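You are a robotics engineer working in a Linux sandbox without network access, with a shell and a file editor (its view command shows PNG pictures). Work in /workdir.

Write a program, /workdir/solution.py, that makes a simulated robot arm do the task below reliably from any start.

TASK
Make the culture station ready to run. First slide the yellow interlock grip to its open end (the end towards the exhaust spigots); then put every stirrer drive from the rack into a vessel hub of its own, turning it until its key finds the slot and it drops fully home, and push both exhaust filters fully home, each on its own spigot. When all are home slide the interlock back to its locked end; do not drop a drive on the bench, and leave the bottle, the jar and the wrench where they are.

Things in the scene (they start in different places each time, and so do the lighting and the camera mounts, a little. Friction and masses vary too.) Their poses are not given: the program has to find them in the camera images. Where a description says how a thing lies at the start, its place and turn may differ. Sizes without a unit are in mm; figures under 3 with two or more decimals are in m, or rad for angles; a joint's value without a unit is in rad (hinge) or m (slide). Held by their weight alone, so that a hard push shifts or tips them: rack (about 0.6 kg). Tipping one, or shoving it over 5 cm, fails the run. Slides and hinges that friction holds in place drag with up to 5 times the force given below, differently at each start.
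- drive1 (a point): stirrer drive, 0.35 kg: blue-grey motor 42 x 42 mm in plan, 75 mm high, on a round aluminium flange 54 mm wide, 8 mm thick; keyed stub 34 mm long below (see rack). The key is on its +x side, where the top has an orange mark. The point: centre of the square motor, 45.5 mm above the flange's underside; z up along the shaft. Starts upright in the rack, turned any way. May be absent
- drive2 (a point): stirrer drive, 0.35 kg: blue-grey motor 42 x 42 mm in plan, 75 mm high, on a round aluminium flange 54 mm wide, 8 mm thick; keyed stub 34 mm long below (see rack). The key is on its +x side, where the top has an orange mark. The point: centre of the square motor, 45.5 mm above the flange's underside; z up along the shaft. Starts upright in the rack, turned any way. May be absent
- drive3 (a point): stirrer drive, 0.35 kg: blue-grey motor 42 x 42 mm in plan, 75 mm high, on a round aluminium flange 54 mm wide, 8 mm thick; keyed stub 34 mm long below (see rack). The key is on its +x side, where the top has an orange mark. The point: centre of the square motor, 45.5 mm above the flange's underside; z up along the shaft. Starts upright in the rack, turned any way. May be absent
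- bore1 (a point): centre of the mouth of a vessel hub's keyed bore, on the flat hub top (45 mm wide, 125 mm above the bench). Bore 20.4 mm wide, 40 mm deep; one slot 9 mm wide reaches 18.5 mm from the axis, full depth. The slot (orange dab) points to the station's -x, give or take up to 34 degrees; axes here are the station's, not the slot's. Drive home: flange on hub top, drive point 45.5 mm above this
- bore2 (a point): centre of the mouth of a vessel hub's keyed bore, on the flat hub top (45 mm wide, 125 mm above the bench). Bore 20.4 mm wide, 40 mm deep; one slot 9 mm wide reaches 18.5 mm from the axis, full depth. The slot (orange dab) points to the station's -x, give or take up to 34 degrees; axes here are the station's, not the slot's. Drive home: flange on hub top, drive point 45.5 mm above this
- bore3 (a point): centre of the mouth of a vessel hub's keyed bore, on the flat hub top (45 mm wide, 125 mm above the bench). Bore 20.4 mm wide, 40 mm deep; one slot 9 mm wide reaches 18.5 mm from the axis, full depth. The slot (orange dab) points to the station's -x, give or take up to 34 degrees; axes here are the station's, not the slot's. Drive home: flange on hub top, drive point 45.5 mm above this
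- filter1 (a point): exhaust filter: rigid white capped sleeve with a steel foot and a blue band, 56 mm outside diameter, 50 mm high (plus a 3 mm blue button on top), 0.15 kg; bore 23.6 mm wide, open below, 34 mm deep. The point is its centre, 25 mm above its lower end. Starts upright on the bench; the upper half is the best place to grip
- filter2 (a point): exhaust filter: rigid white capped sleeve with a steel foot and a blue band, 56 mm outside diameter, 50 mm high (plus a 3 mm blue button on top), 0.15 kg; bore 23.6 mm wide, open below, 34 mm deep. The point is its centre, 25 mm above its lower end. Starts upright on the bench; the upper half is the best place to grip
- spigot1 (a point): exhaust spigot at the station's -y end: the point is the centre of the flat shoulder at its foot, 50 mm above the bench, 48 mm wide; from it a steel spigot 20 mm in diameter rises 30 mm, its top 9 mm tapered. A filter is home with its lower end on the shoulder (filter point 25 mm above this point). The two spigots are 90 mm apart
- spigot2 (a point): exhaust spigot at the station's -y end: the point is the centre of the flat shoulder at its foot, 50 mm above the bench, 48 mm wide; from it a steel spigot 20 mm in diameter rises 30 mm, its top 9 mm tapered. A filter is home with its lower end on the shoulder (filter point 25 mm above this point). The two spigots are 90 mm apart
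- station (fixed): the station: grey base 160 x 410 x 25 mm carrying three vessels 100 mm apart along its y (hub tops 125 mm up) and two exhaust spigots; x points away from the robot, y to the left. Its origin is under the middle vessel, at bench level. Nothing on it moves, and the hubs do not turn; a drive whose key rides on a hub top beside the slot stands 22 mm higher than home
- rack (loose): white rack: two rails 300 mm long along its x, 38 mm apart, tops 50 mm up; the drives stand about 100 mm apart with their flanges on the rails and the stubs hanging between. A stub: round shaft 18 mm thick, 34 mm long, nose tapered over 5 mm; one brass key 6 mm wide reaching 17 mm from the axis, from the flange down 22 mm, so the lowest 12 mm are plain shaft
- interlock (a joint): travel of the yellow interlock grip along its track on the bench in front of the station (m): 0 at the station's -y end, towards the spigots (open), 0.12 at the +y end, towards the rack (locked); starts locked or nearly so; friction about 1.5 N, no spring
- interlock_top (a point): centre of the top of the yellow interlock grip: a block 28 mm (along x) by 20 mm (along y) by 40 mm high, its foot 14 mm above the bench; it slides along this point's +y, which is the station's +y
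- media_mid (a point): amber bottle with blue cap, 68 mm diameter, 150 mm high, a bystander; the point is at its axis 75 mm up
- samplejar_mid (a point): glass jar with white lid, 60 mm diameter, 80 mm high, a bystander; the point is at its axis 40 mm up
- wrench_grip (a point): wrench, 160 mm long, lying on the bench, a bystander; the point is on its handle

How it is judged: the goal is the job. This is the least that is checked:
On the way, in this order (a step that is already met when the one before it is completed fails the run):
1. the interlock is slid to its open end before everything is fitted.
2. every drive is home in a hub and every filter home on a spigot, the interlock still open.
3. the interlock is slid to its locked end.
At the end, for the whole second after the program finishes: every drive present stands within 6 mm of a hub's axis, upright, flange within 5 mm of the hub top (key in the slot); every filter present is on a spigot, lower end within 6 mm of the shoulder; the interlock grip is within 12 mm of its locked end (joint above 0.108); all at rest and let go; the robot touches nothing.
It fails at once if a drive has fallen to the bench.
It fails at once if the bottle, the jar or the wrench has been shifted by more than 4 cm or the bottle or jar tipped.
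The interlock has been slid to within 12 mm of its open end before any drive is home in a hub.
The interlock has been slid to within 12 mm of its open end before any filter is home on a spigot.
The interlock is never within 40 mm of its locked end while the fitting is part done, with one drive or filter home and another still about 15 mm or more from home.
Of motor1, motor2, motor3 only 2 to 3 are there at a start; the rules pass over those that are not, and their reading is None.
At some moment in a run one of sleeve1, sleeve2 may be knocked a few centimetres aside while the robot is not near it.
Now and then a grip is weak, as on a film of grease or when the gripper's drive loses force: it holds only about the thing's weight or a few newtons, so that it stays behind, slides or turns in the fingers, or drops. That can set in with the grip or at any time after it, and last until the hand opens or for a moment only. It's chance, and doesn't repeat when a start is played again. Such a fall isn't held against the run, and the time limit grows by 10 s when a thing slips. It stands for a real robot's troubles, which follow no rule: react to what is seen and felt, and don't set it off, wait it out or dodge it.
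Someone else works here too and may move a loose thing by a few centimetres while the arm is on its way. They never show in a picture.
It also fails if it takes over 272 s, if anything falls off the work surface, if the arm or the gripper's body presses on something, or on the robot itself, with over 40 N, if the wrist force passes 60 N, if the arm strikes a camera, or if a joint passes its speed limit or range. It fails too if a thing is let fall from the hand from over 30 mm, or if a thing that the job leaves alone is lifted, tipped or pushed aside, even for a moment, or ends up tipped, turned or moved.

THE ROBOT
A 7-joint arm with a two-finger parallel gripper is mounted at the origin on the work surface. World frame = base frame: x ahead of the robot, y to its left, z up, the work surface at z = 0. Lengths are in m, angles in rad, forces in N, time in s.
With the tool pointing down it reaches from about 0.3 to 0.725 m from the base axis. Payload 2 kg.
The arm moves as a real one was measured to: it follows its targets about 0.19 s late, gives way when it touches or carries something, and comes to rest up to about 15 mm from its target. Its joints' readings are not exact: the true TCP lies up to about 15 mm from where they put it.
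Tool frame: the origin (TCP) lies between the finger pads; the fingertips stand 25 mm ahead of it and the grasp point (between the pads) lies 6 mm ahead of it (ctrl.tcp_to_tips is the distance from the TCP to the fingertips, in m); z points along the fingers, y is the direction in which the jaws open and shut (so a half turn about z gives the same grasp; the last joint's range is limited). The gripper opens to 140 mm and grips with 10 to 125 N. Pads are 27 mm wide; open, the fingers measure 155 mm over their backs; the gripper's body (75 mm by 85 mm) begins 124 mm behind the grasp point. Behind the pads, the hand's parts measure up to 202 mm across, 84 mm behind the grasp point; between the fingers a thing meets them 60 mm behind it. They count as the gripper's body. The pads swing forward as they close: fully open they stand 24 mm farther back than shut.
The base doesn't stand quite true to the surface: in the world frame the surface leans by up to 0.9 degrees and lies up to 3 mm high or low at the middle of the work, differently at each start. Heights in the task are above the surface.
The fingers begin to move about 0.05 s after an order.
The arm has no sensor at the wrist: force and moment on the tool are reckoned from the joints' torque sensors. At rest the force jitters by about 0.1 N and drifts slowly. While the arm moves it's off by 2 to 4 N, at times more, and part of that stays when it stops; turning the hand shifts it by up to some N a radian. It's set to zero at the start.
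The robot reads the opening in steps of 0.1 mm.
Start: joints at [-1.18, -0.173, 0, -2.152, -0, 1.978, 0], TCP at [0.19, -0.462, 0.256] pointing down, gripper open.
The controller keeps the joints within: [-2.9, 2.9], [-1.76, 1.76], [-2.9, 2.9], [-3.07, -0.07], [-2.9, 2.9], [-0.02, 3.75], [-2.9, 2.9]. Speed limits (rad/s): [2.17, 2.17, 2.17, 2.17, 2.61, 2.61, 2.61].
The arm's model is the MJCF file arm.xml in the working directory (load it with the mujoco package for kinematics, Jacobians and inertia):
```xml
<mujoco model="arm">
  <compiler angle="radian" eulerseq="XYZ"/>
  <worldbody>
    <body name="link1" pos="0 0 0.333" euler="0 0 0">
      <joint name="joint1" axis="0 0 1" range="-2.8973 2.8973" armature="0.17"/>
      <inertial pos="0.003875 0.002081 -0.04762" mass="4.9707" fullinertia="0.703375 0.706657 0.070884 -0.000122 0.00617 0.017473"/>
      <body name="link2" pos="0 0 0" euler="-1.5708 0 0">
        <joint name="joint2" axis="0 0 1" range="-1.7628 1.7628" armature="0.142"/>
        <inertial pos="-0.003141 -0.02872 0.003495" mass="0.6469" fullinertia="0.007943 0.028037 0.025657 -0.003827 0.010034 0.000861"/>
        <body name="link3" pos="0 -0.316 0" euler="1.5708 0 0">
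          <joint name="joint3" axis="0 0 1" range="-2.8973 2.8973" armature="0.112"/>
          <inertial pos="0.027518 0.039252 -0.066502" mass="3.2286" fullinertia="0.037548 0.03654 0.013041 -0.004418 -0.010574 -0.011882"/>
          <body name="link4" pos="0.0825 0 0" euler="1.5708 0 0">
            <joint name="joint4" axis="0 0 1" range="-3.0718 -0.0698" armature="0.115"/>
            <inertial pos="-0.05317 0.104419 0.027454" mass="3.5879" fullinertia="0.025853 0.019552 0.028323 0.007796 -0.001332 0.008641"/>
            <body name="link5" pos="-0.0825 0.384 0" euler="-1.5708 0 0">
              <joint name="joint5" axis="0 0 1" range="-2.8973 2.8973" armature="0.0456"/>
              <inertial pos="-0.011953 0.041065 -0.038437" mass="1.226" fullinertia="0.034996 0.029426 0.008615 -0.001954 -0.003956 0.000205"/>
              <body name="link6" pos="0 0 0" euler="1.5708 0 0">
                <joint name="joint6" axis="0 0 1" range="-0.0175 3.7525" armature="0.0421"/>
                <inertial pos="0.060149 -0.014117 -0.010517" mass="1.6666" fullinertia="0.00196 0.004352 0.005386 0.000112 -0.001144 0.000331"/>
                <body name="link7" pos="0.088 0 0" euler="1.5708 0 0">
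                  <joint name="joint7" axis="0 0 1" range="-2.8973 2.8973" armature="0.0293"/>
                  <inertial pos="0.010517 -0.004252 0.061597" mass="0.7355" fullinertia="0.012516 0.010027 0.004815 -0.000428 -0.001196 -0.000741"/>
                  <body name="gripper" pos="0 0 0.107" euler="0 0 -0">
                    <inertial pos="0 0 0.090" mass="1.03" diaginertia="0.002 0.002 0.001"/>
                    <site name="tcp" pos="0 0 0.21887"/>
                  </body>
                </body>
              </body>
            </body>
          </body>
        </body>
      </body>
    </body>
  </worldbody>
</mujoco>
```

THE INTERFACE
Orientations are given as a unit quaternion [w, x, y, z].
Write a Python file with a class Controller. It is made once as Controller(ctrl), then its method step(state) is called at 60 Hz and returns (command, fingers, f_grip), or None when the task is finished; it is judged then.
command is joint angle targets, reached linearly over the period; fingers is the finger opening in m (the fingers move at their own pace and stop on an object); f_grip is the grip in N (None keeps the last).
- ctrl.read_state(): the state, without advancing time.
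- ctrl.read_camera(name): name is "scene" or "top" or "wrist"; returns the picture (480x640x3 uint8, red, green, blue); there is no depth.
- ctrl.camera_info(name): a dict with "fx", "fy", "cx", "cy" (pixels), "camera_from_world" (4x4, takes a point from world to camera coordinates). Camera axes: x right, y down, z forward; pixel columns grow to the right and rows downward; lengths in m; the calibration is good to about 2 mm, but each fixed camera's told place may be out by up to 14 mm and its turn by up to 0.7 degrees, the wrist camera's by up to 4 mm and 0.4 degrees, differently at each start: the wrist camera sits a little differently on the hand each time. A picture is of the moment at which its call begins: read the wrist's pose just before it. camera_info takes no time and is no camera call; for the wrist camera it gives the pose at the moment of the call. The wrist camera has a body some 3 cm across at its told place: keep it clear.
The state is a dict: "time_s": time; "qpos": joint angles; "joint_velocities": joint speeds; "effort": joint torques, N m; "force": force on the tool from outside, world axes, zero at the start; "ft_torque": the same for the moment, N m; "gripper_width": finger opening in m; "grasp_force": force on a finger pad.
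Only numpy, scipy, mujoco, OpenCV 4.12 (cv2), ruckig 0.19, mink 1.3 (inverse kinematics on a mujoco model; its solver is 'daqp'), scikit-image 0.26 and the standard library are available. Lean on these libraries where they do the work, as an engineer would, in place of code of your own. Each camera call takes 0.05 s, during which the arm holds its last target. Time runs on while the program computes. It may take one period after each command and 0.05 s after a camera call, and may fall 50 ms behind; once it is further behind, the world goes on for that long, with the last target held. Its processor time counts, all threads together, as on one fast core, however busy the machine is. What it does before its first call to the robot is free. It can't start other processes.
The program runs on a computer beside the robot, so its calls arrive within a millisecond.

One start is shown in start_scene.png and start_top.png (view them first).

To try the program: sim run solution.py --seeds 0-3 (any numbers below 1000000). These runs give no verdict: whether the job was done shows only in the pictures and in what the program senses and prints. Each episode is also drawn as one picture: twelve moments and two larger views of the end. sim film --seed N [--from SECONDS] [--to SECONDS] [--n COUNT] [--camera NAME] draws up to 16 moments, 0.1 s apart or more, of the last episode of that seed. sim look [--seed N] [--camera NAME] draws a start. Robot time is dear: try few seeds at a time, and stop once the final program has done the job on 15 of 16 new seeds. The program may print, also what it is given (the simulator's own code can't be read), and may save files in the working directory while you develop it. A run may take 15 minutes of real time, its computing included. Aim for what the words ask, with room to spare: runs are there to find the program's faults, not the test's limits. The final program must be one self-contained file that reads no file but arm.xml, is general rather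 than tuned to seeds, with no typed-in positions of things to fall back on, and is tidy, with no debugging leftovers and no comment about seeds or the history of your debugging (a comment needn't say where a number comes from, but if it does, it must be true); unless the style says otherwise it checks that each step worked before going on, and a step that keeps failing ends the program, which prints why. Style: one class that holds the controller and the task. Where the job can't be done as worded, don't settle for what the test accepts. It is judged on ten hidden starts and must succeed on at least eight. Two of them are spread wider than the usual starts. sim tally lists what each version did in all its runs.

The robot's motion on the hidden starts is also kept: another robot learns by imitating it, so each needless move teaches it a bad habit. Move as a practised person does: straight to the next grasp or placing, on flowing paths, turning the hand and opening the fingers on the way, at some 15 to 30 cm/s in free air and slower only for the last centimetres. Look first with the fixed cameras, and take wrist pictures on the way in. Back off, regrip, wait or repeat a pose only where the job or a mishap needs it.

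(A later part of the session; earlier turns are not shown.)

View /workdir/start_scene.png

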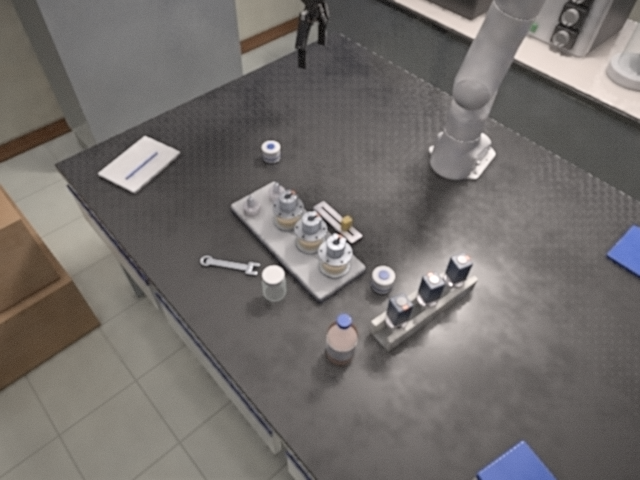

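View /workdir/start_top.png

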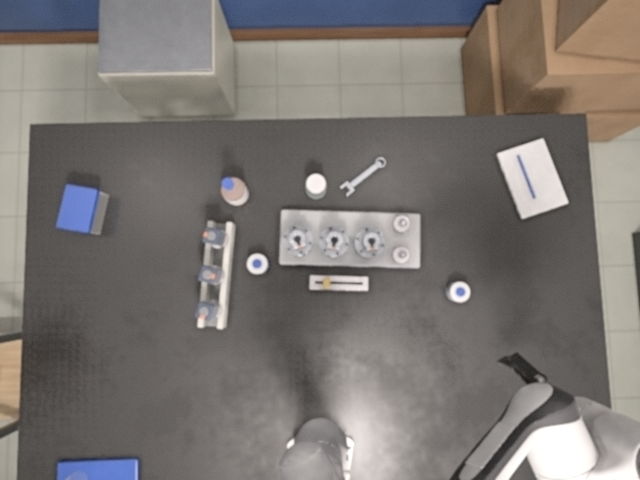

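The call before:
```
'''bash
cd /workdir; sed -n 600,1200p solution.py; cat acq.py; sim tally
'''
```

```text

    def twist(self, height):
        """Turn the pressed drive to and fro until it sinks, reversing where the slot stops it."""
        self.speeds = (SPEED, FIT_SPEED, TWIST_SPEED)
        yaw = self.target[3]
        for turn in (0.17, -0.17, 0.34, -0.34):
            self.target[3] = yaw + turn
            yield from self.wait_until(
                lambda: height() < HOME_GAP or self.arrived()
                or np.sign(turn) * (self.motion[0, 3] - self.hand()[3]) > 0.06, 4.0)
        self.target[3] = self.hand()[3]

    def press(self, level):
        """Lead the hand down to just past the level, a bounded way ahead, until it stands still."""
        self.speeds = (SPEED, FIT_SPEED, TURN_SPEED)
        heights = deque(maxlen=7)
        deadline = self.now + 3.0
        while self.now < deadline and not self.dropped():
            heights.append(self.hand()[2])
            self.target[2] = max(level - 0.01, heights[-1] - 0.026)
            if (self.motion[0, 2] < self.target[2] + 0.002 and len(heights) == heights.maxlen
                    and np.ptp(heights) < 0.0004):
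                return
            yield

    def close_on(self, width):
        """Shut the fingers. True if they stop on something of about this width."""
        self.give_way()
        self.opening = 0.0
        widths = deque(maxlen=4)
        start = self.now
        while self.now < start + 0.2 or (np.ptp(widths) > 0.0003 and self.now < start + 1.5):
            widths.append(self.state["gripper_width"])
            yield
        return abs(self.state["gripper_width"] - width) < 0.005

    def release(self, opening):
        self.held = None
        self.take_over()
        self.give_way()
        self.integral[:] = 0
        self.opening = opening
        yield from self.wait_until(lambda: self.state["gripper_width"] > opening - 0.01, 1.0)
        self.take_over()

    def dropped(self):
        return self.held is not None and self.state["gripper_width"] < self.held.kind.width - 0.008

    def weak_grip(self):
        return self.held is not None and self.state["grasp_force"] < 0.85 * GRIP_FORCE

    def slipping(self):
        """Whether the grip has lost force or the part has been seen to slide down in it."""
        return self.weak_grip() or (
            self.held is not None and -self.value("held")[2] > self.held.kind.hold + 0.008)

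    def look_again(self):
        """Find the loose parts anew with the fixed cameras, moving aside if the arm hides one."""
        def found():
            complete = self.survey({name: self.picture(name) for name in self.fixed_cameras})
            self.state = self.ctrl.read_state()
            return complete

        self.target = self.motion[0] + 0.3 * self.motion[1]
        settled = self.now + 0.8
        yield from self.wait_until(lambda: self.arrived() and self.now > settled, 2.0)
        if found():
            return
        yield from self.travel(lambda: self.start_pose, self.opening)
        yield from self.wait_until(self.arrived, 2.0)
        if not found():
            raise RuntimeError("a part has fallen over or is out of sight")

    # -------------------------------------------------------------------------------- moving

    @property
    def now(self):
        return self.state["time_s"]

    def wait_until(self, condition, timeout):
        deadline = self.now + timeout
        while not condition() and self.now < deadline:
            yield

    def arrived(self):
        return norm(self.motion[0] - self.target) < 1e-4

    def bearing(self, pose):
        """The yaw at which the last joint is centred when the hand is at this place."""
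        offset = pose[:2] - inv(frame(self.value("station")))[:2, 3]
        return np.arctan2(offset[1], offset[0])

    def within_range(self, pose):
        """The same pose with its yaw brought into the last joint's range."""
        bearing = self.bearing(pose)
        turn = np.clip(wrap(pose[3] - bearing), -WRIST_RANGE, WRIST_RANGE)
        return np.r_[pose[:3], bearing + turn, pose[4:]]

    def obstacles(self, but=None):
        """Everything on the bench as upright cylinders: rows of x, y, radius, top."""
        rows = [(TRACK_X, self.value("grip")[0], 0.017, GRIP_TOP), *self.bystanders]
        rows += [(x, y, 0.026, z) for x, y, z in HUBS] + [(x, y, 0.043, 0.087) for x, y, _ in HUBS]
        rows += [(x, y, 0.024, z) for x, y, z in SPIGOTS]
        rows += [(x, y, 0.01, z + FILTER.depth) for x, y, z in SPIGOTS]
        rows += [(x, y, 0.025, 0.023) for x in (-0.043, 0.073) for y in spread(0.185, 12) - 0.05]
        rows += [(*part.pose[:2], part.kind.radius, part.pose[2] + part.kind.top)
                 for part in self.parts if part is not self.held and part is not but]
        return np.array(rows)

    def clearances(self, poses, opening, obstacles, cargo=()):
        """Per pose, piece of the hand and obstacle: the gap in plan and the TCP height over it."""
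        half, tips = opening / 2, self.ctrl.tcp_to_tips
        pieces = [(0, 0, 0.055, -0.118), (-0.07, 0.02, 0.025, -0.175), *cargo]
        for side in (-1, 1):
            pieces += [(0, side * (half + 0.002), 0.015, tips),
                       (0, side * (half + 0.02), 0.022, -0.02),
                       (0, side * (half / 2 + 0.045), 0.024, -0.05)]
        pieces = np.array(pieces)
        centres = moved(frame(poses), pieces[:, :3] * [1, 1, 0])[:, :, None, :2]
        gaps = norm(centres - obstacles[:, :2], axis=-1) - pieces[:, 2:3] - obstacles[:, 2]
        return gaps, pieces[:, 3:] + obstacles[:, 3] + HEADROOM

    def travel(self, goal, opening, part=None):
        """Arc over what is in the way to just above goal(), taking pictures on the way.

        It returns while the hand still moves, so that the way down joins on without a stop.
        """
        way = abs(goal()[:2] - self.motion[0, :2]) + 1e-6
        speed = SPEED * way.max() / norm(way)
        under_way, force = False, 0.0
        deadline = self.now + 12.0
        while not self.dropped():
            force += 0.3 * (norm(self.state["force"]) - force)
            if self.now > deadline or force > 35:
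                raise RuntimeError("the arm is blocked on its way")
            here, end = self.motion[0], self.within_range(goal())
            path = np.linspace(here, end, 16)
            ahead = norm(path[:, :2] - here[:2], axis=1)
            cargo = []
            if self.held:
                kind = self.held.kind
                cargo = [(0, 0, kind.radius, -self.value("held")[2] - kind.bottom)]
            width = max(opening, self.state["gripper_width"])
            gaps, floors = self.clearances(path, width, self.obstacles(), cargo)
            floor = np.where(gaps < 0.012, floors, 0).max(axis=(1, 2))
            hover = max(floor[-1], end[2])
            self.target[2] = max(floor.max(), hover) + (0.012 if ahead[-1] > 0.1 else 0)
            glide = (here[2] - hover) / max(self.time_to_go, 0.3)
            sinking = under_way and self.target[2] < here[2]
            self.speeds = (speed, np.clip(glide, 0.04, LIFT_SPEED) if sinking else LIFT_SPEED,
                           TURN_SPEED)
            climb = here[2] + 0.1 * self.motion[1, 2] + 0.7 * ahead
            if under_way or np.all(climb > floor - 0.002):
                under_way = True
                self.target = np.r_[end[:2], self.target[2], end[3:]]
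                self.opening = opening
                if ahead[-1] < 0.016 and norm(end[3:] - here[3:]) < 0.1:
                    return
                if self.now - self.picture_time > (0.15 if ahead[-1] < 0.04 else PICTURE_PERIOD):
                    yield from self.look(part)
            yield

    def descend(self, goal, part=None):
        """Go down to goal(), with one more picture on the way. False if something is in the way."""
        self.speeds = (SPEED, FIT_SPEED if self.held else DESCENT_SPEED, TURN_SPEED)
        force = self.state["force"][2]
        deadline = self.now + 3.0
        while self.now < deadline:
            self.target = self.within_range(goal())
            miss = self.hand() - self.target
            if norm(miss[:3]) < 0.004 and norm(self.state["joint_velocities"]) < 0.2:
                return True
            if self.state["force"][2] > force + 10 or self.dropped():
                break
            if miss[2] > 0.025 and self.now - self.picture_time > 0.3:
                yield from self.look(part)
            yield
        return False

    def rise(self, height, short=0.001):
        """Head straight up to the height; returns when no more than `short` is left."""
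        self.speeds = (SPEED, LIFT_SPEED, TURN_SPEED)
        self.target[2] = height
        yield from self.wait_until(lambda: self.motion[0, 2] > height - short, 2.0)

    def give_way(self):
        """Stop correcting errors, so that contact can guide the hand."""
        self.yielding = True

    def take_over(self):
        """Start the reference afresh from where the hand is, correcting errors again."""
        self.eased[:] = self.estimate
        self.target = self.hand()
        self.motion = np.array([self.target, np.zeros(6), np.zeros(6)])
        self.history.clear()
        self.yielding = False

    def advance(self, dt):
        """Move the reference towards the target, jerk limited; the height goes its own way."""
        speed, lift_speed, turn_speed = self.speeds
        limits = np.array([[speed, speed, lift_speed, turn_speed, 0.8, 0.8],
                           [0.8, 0.8, 0.9, 4, 2, 2], [5, 5, 6, 25, 12, 12]])
        for axes in ([2], [0, 1, 3, 4, 5]):
            wish, plan = ruckig.InputParameter(len(axes)), ruckig.Trajectory(len(axes))
            wish.current_position, wish.current_velocity, wish.current_acceleration = (
                self.motion[:, axes].round(9).tolist())
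            wish.max_velocity, wish.max_acceleration, wish.max_jerk = limits[:, axes].tolist()
            wish.target_position = self.target[axes].round(9).tolist()
            try:
                ruckig.Ruckig(len(axes)).calculate(wish, plan)
            except ruckig.RuckigError:
                wish.synchronization = ruckig.Synchronization.No
                ruckig.Ruckig(len(axes)).calculate(wish, plan)
            self.motion[:, axes] = plan.at_time(dt)
        self.time_to_go = plan.duration

    def reference_joints(self, dt):
        """Joint readings that put the hand on the reference; new estimates are eased in."""
        if not self.yielding:
            for stage, source in zip(self.eased, [self.estimate, *self.eased[:-1]]):
                stage += (source - stage) * (1 - np.exp(-dt / 0.07))
        offsets = self.eased[-1, BLOCK["joints"]]
        pose = frame(self.eased[-1, BLOCK["station"]]) @ frame(self.motion[0]) @ DOWN
        self.reach_task.set_target(mink.SE3.from_matrix(pose))
        self.elbow_task.set_target(offsets)
        for _ in range(2):
            tasks = [self.reach_task, self.elbow_task]
            self.ik.integrate_inplace(mink.solve_ik(self.ik, tasks, 1.0, "daqp", 1e-5), 1.0)
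        return self.ik.q - offsets

    def servo(self):
        """Joint targets that make the arm's springs pull it along the reference."""
        fresh = not self.history
        dt = TICK if fresh else np.clip(self.now - self.history[-1][0], TICK, 0.1)
        self.advance(dt)
        q = self.reference_joints(dt)
        speed = np.zeros(7) if fresh else (q - self.history[-1][1:]) / dt
        acceleration = np.zeros(7) if fresh else np.clip((speed - self.joint_speed) / dt, -5, 5)
        self.history.append(np.r_[self.now, q])
        times, *angles = np.transpose(self.history)
        due = np.array([np.interp(self.now - DEAD_TIME, times, angle) for angle in angles])
        error = np.zeros(7) if self.yielding else due - self.state["qpos"]
        error_rate = np.zeros(7) if fresh or self.yielding else (error - self.joint_error) / dt
        self.joint_speed, self.joint_error = speed, error

        self.data.qpos[:] = q
        mujoco.mj_forward(self.model, self.data)
        jacobian, torque = np.zeros((6, 7)), np.zeros(7)
        mujoco.mj_jacBody(self.model, self.data, jacobian[:3], jacobian[3:],
                          self.model.body("gripper").id)
        spring = JOINT_SPRING + jacobian.T @ FLANGE_SPRING @ jacobian
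        damper = JOINT_DAMPER + jacobian.T @ FLANGE_DAMPER @ jacobian
        self.integral = np.clip(self.integral + GAIN_I * dt * spring @ error, -6, 6)
        self.load += 0.3 * ((self.held.kind.weight if self.held else 0) - self.load)
        mujoco.mj_mulM(self.model, self.data, torque, acceleration)
        turning = np.tanh(speed / 0.015)
        friction = JOINT_FRICTION * (turning + 0.5 * (1 - abs(turning)) * np.tanh(error / 0.002))
        torque += damper @ speed + friction + self.load * jacobian[2] + self.integral
        command = (q + self.lead * speed + GAIN_P * error + GAIN_D * error_rate
                   + np.linalg.solve(spring, torque))
        self.blend = 0.7 * (self.command - command if fresh else self.blend)
        self.command = np.clip(command + self.blend, *self.model.jnt_range.T)
        return self.command

    # ---------------------------------------------------------------------------- estimating

    def value(self, block, estimate=None):
        return (self.estimate if estimate is None else estimate)[BLOCK[block]]

    def reset(self, block, value, scale=1.0):
        """Give a block of the estimate a new value and forget what was known about it."""
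        indices = BLOCK[block]
        self.estimate[indices] = value
        self.covariance[indices] = 0
        self.covariance[:, indices] = 0
        self.covariance[indices, indices] = (scale * SIGMA[indices]) ** 2

    def kinematics(self, q):
        self.data.qpos[:] = q
        mujoco.mj_kinematics(self.model, self.data)
        site, matrix = self.data.site("tcp"), np.eye(4)
        matrix[:3, :3], matrix[:3, 3] = site.xmat.reshape(3, 3), site.xpos
        return matrix

    def hand(self):
        """The hand's true pose in the station's frame."""
        tool = self.kinematics(self.state["qpos"] + self.value("joints"))
        return self.within_range(vector_of(inv(frame(self.value("station"))) @ tool @ DOWN))

    def in_hand(self, estimate=None):
        return frame(self.value("held", estimate)) @ self.held.turn

    def held_pose(self):
        return vector_of(frame(self.hand()) @ self.in_hand())

    def wrist_camera(self, state, estimate=None):
        """The wrist camera, and the hand, in the station's frame when a picture was taken."""
        def value(block):
            return self.value(block, estimate)

        q = state["qpos"] + value("joints") + value("latency") * state["joint_velocities"]
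        station, shake, mount = frame([value("station"), value("shake"), value("mount")])
        tool = inv(station) @ self.kinematics(q) @ shake
        zoom, barrel, right, down = value("lens")
        lens = self.lens * [1 + zoom, 1 + zoom, 1, 1, 1] + [0, 0, right, down, barrel]
< truncated lines 306-370 >
                        if new and on_station(pose) == raised:
                            poses.append(pose)
                if loose and len(poses) >= len(loose):
                    break
            if len(poses) < (len(loose) if self.parts else 2):
                return False
            tries = max((part.tries for part in loose), default=0)
            parts += [new_part(kind, pose, tries) for pose in poses[:len(kind.seats) - len(fitted)]]
        self.parts = parts
        return True

    def note_bystanders(self, image, camera):
        """Keep clear of the rack, which runs under the drives, and of the blue-capped bottle."""
        drives = np.array([part.pose[:2] for part in self.parts if part.kind is DRIVE])
        along = np.linalg.svd(drives - drives.mean(0))[2][0]
        self.rack = drives.mean(0) + np.outer(spread(0.18, 13), along)
        self.bystanders = [(x, y, 0.036, DRIVE.rest) for x, y in self.rack]
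        base = inv(frame(self.value("station")))[:2, 3]
        parts = np.array([part.pose[:2] for part in self.parts])
        for cap in spots(image, camera, BLUER, BOTTLE_TOP, 0.008):
            blueness = colours(image, project(camera, cap[None])[None])[0, 0] @ CUE_WEIGHTS[BLUER]
            if (blueness > 50 and norm(cap[:2] - base) < 0.85
                    and norm(parts - cap[:2], axis=1).min() > 0.055):
                self.bystanders.append((*cap[:2], 0.04, BOTTLE_TOP))

    def look(self, part=None):
        """Take a wrist picture and update the station and the held or the given part.

        The arm holds its target during the call, so that target is first set half-way ahead.
        """
        self.lead = CAMERA_TIME / 2
        yield
        self.lead = 0.0
        state = self.ctrl.read_state()
        self.digest(Record(state=state, image=self.picture("wrist")), part)
        self.state = self.ctrl.read_state()
        self.picture_time = self.now

    def digest(self, shot, part):
        self.reset("shake", 0, 1 + 2 * norm(shot.state["joint_velocities"]))
        self.covariance[BLOCK["joints"], BLOCK["joints"]] += JOINT_DRIFT ** 2
        self.see_station(shot)
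        if self.held:
            self.see_held(shot)
        elif part:
            self.see_part(shot, part)

    def place_station(self, shot):
        """Search for the station around its grip; start afresh if that beats the estimate."""
        camera = self.wrist_camera(shot.state)
        grip = self.spot_grip(shot, camera)
        if grip is None:
            return
        guess = np.r_[grip - [TRACK_X, self.value("grip")[0]], 0, 0, 0, 0]
        points = moved(frame(guess), STATION_PATTERN[:, :3]) + [0, 0, 0.004]
        model = STATION_PATTERN[self.visible(shot, camera, points)]
        if len(model) < 20:
            return
        pose, score = refine_station(shot.image, camera, model, guess)
        _, present = search(shot.image, camera, model, pose_grid())
        elsewhere = norm(moved(frame(pose), np.r_[grip, 0][None])[0, :2] - grip) > 0.007
        if score > 0.5 and (not self.station_seen or (elsewhere and score > present + 0.02)):
            station = vector_of(frame(self.value("station")) @ frame(pose))
            for block in PRIOR:
                self.reset(block, station if block == "station" else self.value(block))

    def spot_grip(self, shot, camera):
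        """Where in plan the yellow grip shows, if it is in full view."""
        expected = [TRACK_X, self.value("grip")[0]]
        for spot in spots(shot.image, camera, YELLOWER, GRIP_TOP - 0.01, 0.008)[:3]:
            if (norm(spot[:2] - expected) < 0.06 and in_picture(project(camera, spot[None]), 70)[0]
                    and self.visible(shot, camera, np.r_[spot[:2], GRIP_TOP][None])[0]):
                return spot[:2]
        return None

    def see_station(self, shot):
        if not any(self.slot_seen) and not self.held:
            self.place_station(shot)
        camera = self.wrist_camera(shot.state)
        grip = None if self.held else self.spot_grip(shot, camera)
        if grip is None and not self.station_seen:
            return
        if (grip is not None and abs(grip[0] - TRACK_X) < 0.01
                and abs(grip[1] - camera.hand[1, 3]) < 0.07
                and abs(grip[1] - self.value("grip")[0]) > 0.007):
            self.reset("grip", grip[1])

        def edges(estimate, _):
            slots, grip = self.value("slots", estimate), self.value("grip", estimate)[0]
            hubs = frame(np.c_[HUBS, slots, np.zeros((3, 2))])
            return np.vstack([STATION_EDGES, GRIP_EDGES + [TRACK_X, grip, 0, 0, 0, 0, 0, 0]]
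                             + [placed(hub, HUB_EDGES if seen else HUB_EDGES[:14])
                                for hub, seen in zip(hubs, self.slot_seen)])

        for index, hub in enumerate(HUBS):
            if (self.station_seen and not self.slot_seen[index]
                    and self.visible(shot, camera, hub + ring(0, 0, 0, 0.022, 8)[2:6, :3]).all()):
                angle, score = self.find_slot(shot.image, camera, hub)
                if score > 0.6:
                    self.estimate[BLOCK["slots"][index]], self.slot_seen[index] = angle, True
        self.station_seen |= self.match_edges(shot, edges, ["slots", "grip"])

    def see_part(self, shot, part):
        kind, camera = part.kind, self.wrist_camera(shot.state)
        if kind is DRIVE:
            self.count_drives(shot, camera, part)
        alike = [other for other in self.parts if other.kind is kind]
        expected = seen_level(camera, kind, [other.pose for other in alike], part.pose[2])
        poses = [pose for pose in find_parts(shot.image, camera, kind, part.pose, 0.12, 5)
                 if alike[norm(expected - pose[:2], axis=1).argmin()] is part]
        if not poses:
            return
        pose = min(poses, key=lambda p: norm(p[:2] - part.pose[:2]))
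        pose[3] = part.pose[3] + wrap(pose[3] - part.pose[3])
        if (part.seen < 0 or norm(pose[:2] - part.pose[:2]) > 0.004
                or abs(pose[3] - part.pose[3]) > 0.3):
            self.reset("part", pose, np.array([1, 1, 12 if on_station(pose) else 1, 1, 1, 1]))
        if self.match_edges(shot, lambda estimate, _: placed(
                frame(self.value("part", estimate)), kind.edges), ["part"], part):
            part.pose, part.seen = self.value("part"), self.now
        elif norm(pose[:2] - part.pose[:2]) < 0.02:
            part.pose, part.seen = pose, self.now

    def count_drives(self, shot, camera, part):
        """Add a drive that stands in the rack but that the fixed cameras did not make out."""
        known = np.array([other.pose[:2] for other in self.parts if other.kind is DRIVE])
        if len(known) == len(HUBS):
            return
        for pose in find_parts(shot.image, camera, DRIVE, part.pose, 0.25, 5):
            if (norm(known - pose[:2], axis=1).min() > 0.07
                    and norm(self.rack - pose[:2], axis=1).min() < 0.025):
                self.parts.append(new_part(DRIVE, pose))
                return

    def see_held(self, shot):
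        """Measure how the part sits in the fingers, which also shows whether it has slid."""
        kind, camera = self.held.kind, self.wrist_camera(shot.state)
        slides = pose_grid(x=spread(0.012, 17), z=np.arange(-0.048, 0.03, 0.002))
        poses = self.value("held") + slides
        index, score = best_match(shot.image, camera, kind.pattern,
                                  camera.hand @ frame(poses) @ self.held.turn)
        _, unmoved = best_match(shot.image, camera, kind.pattern,
                                (camera.hand @ self.in_hand())[None])
        if score < 0.6:
            return
        if score > unmoved + 0.04:
            self.reset("held", poses[index], np.array([2, 1, 5, 1, 2, 1]))
        sliding = BLOCK["held"][[0, 2]]
        self.covariance[sliding, sliding] += np.array([0.0003, 0.001]) ** 2
        self.match_edges(shot, lambda estimate, view: placed(
            view.hand @ self.in_hand(estimate), kind.edges), ["held"], self.held)

    def visible(self, shot, camera, points, subject=None):
        """Which points are in the wrist picture, hidden by neither the hand nor other things."""
        eye = inv(camera.pose)[:3, 3]
        clear = in_picture(project(camera, points))

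        half = shot.state["gripper_width"] / 2
        local, origin = moved(inv(camera.hand), points), moved(inv(camera.hand), eye[None])
        for x in spread(0.018, 7):
            share = (x - origin[0, 0]) / np.maximum(local[:, 0] - origin[0, 0], 1e-6)
            _, y, z = (origin + (local - origin) * share[:, None]).T
            outside = abs(y) - half
            pad = (abs(x) < 0.014) & (z > -0.028) & (outside > -0.001) & (outside < 0.011)
            linkage = ((z > 0.04) & (outside < 0.03)
                       & (abs(y) > np.interp(z, [0.05, 0.11], [half - 0.001, 0.012])))
            clear &= (share > 1) | ~(pad | linkage | (z > 0.128))

        solids = np.array([(*row, 0) for row in self.obstacles(subject) if row[3] > PLATE_TOP])
        if self.held and subject is not self.held:
            kind, (x, y, z) = self.held.kind, (camera.hand @ self.in_hand())[:3, 3]
            solids = np.vstack([solids, (x, y, kind.radius + 0.003, z + kind.top, z - 0.01)])
        rays = eye - points
        offsets = solids[:, :2] - points[:, None, :2]
        nearest = (offsets * rays[:, None, :2]).sum(2) / (rays[:, :2] ** 2 + 1e-9).sum(1)[:, None]
        top, bottom = ((solids[:, k] - points[:, 2:]) / rays[:, 2:] for k in (3, 4))
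        nearest = np.clip(nearest, np.maximum(bottom, 0), top)
        inside = norm(nearest[..., None] * rays[:, None, :2] - offsets, axis=2) < solids[:, 2]
        return clear & ~(inside & (solids[:, 3] > points[:, 2:] + 0.004)).any(1)

    def match_edges(self, shot, model, blocks, subject=None):
        """Kalman update from where a model's edges show in the picture. True if they fit."""
        def pixels_at(estimate):
            view = self.wrist_camera(shot.state, estimate)
            return project(view, model(estimate, view)[used, :3])

        camera = self.wrist_camera(shot.state)
        edges = model(self.estimate, camera)
        facing = np.cross(edges[:, 3:6], inv(camera.pose)[:3, 3] - edges[:, :3])[:, 2]
        used = self.visible(shot, camera, edges[:, :3], subject) & (facing * edges[:, 7] >= 0)
        if used.sum() < 15:
            return False
        edges, pixels = edges[used], pixels_at(self.estimate)
        tangents = project(camera, edges[:, :3] + 1e-4 * edges[:, 3:6]) - pixels
        normals = tangents[:, ::-1] * [1, -1] / norm(tangents, axis=1, keepdims=True)

        slopes = np.zeros((len(edges), len(SIGMA)))
        for block in ["joints", "mount", "lens", "latency", "shake", "station"] + blocks:
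            for index in BLOCK[block]:
                nudged = self.estimate.copy()
                nudged[index] += 1e-6
                slopes[:, index] = ((pixels_at(nudged) - pixels) * normals).sum(1) / 1e-6

        offsets = spread(12, 121)
        strength = edge_strength(shot.image, pixels, normals, edges[:, 6].astype(int), offsets)
        peaks = (strength > 7) & (strength == cv2.dilate(strength, np.ones((1, 9), np.uint8)))
        peaks[:, [0, -1]] = False
        strength = np.sqrt(np.where(peaks, strength, 0))
        prior, change = inv(self.covariance), np.zeros(len(SIGMA))
        for reach in (7, 5, 3.5, 2.5, 1.5, 1, 0.7, 0.7):
            expected = slopes @ change
            votes = strength * np.exp(-0.5 * ((offsets - expected[:, None]) / (reach + 0.5)) ** 2)
            found = offsets[votes.argmax(1)]
            weights = (votes.max(1) > 0.3) / (1 + ((found - expected) / reach) ** 2) ** 2
            weighted = slopes.T * weights / PIXEL_NOISE ** 2
            information = prior + weighted @ slopes
            change = np.linalg.solve(information, weighted @ found)
        if weights.mean() < 0.35:
            return False
        self.estimate += change
        self.covariance = inv((information + information.T) / 2)
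        return True
from rp import *
import multiprocessing as mp
def run(sd):
    L,P,F,msg=load(sd);P=[p for p in P if p[0]['time_s']<3.4];rng=np.random.default_rng(sd);out=[];ims=[S.developed(p[1]) for p in P]
    for trial in range(10):
        c=S.Controller(Fake(pickle.load(open('d/s0.pkl','rb'))));restore(c,P[0][2]);e=c.estimate.copy()
        for b in S.PRIOR:c.reset(b,S.JOINT_OFFSETS if b=='joints' else e[S.BLOCK[b]])
        if 0<trial<6:c.estimate[S.BLOCK['station']]+=rng.normal(size=6)*[.006,.006,0,.015,0,0];c.estimate[S.BLOCK['grip']]+=rng.normal()*.005
        done=trial<6
        for p,im in zip(P,ims):
            c.state=p[0];c.digest(S.Record(state=p[0],image=im),None)
            if not done and c.station_seen:done=True;c.estimate[S.BLOCK['station'][1]]+=[.022,-.022,.012,-.012][trial-6]
        h=c.hand();out.append([h[0],h[1],h[2],c.value('grip')[0]-h[1]])
    o=np.array(out)*1e3;o-=np.median(o[:6],0);return sd,o
if __name__=='__main__':
  for sd,o in mp.Pool(4).map(run,[0,1,2,3,4,5,6,7,8,9,10,11,12,13,14,15,16,17,2003]):print(sd,'perturbed',abs(o[:6]).max(0).round(1),'wrong fix: y',o[6:,1].round(),'grip',o[6:,3].round(),'xz',abs(o[6:,[0,2]]).max(0).round())
versions 1-4: 26 runs
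version 5, dev.py: 1 runs, on seeds 2; peak wrist force 2 N, highest fall 0 mm, largest shift of a thing to be left alone 0 mm
version 6, dev.py: 1 runs, on seeds 2; peak wrist force 21 N, highest fall 0 mm, largest shift of a thing to be left alone 0 mm
version 7, dev.py: 2 runs, on seeds 1-2; peak wrist force 14 N, highest fall 0 mm, largest shift of a thing to be left alone 0 mm
version 8, dev.py: 4 runs, on seeds 0-1,3-4; peak wrist force 14 N, highest fall 0 mm, largest shift of a thing to be left alone 0 mm
version 9, dev.py: 8 runs, on seeds 5-12; peak wrist force 15 N, highest fall 13 mm, largest shift of a thing to be left alone 0 mm
version 10, dev.py: 4 runs, on seeds 0,3-4,7; peak wrist force 18 N, highest fall 61 mm, largest shift of a thing to be left alone 34 mm
version 11, dev.py: 4 runs, on seeds 0,3-4,13; peak wrist force 24 N, highest fall 30 mm, largest shift of a thing to be left alone 3 mm
version 12, dev.py: 2 runs, on seeds 0,3; peak wrist force 18 N, highest fall 36 mm, largest shift of a thing to be left alone 0 mm
version 13, dev.py: 4 runs, on seeds 14-17; peak wrist force 12 N, highest fall 0 mm, largest shift of a thing to be left alone 0 mm
version 14, solution.py: 8 runs, on seeds 1000-1007; peak wrist force 12 N, highest fall 0 mm, largest shift of a thing to be left alone 0 mm
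version 15, solution.py: 8 runs, on seeds 2000-2007; peak wrist force 46 N, highest fall 0 mm, largest shift of a thing to be left alone 0 mm
version 16, dev.py: 1 runs, on seeds 2003; peak wrist force 8 N, highest fall 0 mm, largest shift of a thing to be left alone 0 mm
The program as it stands hasn't run.
```

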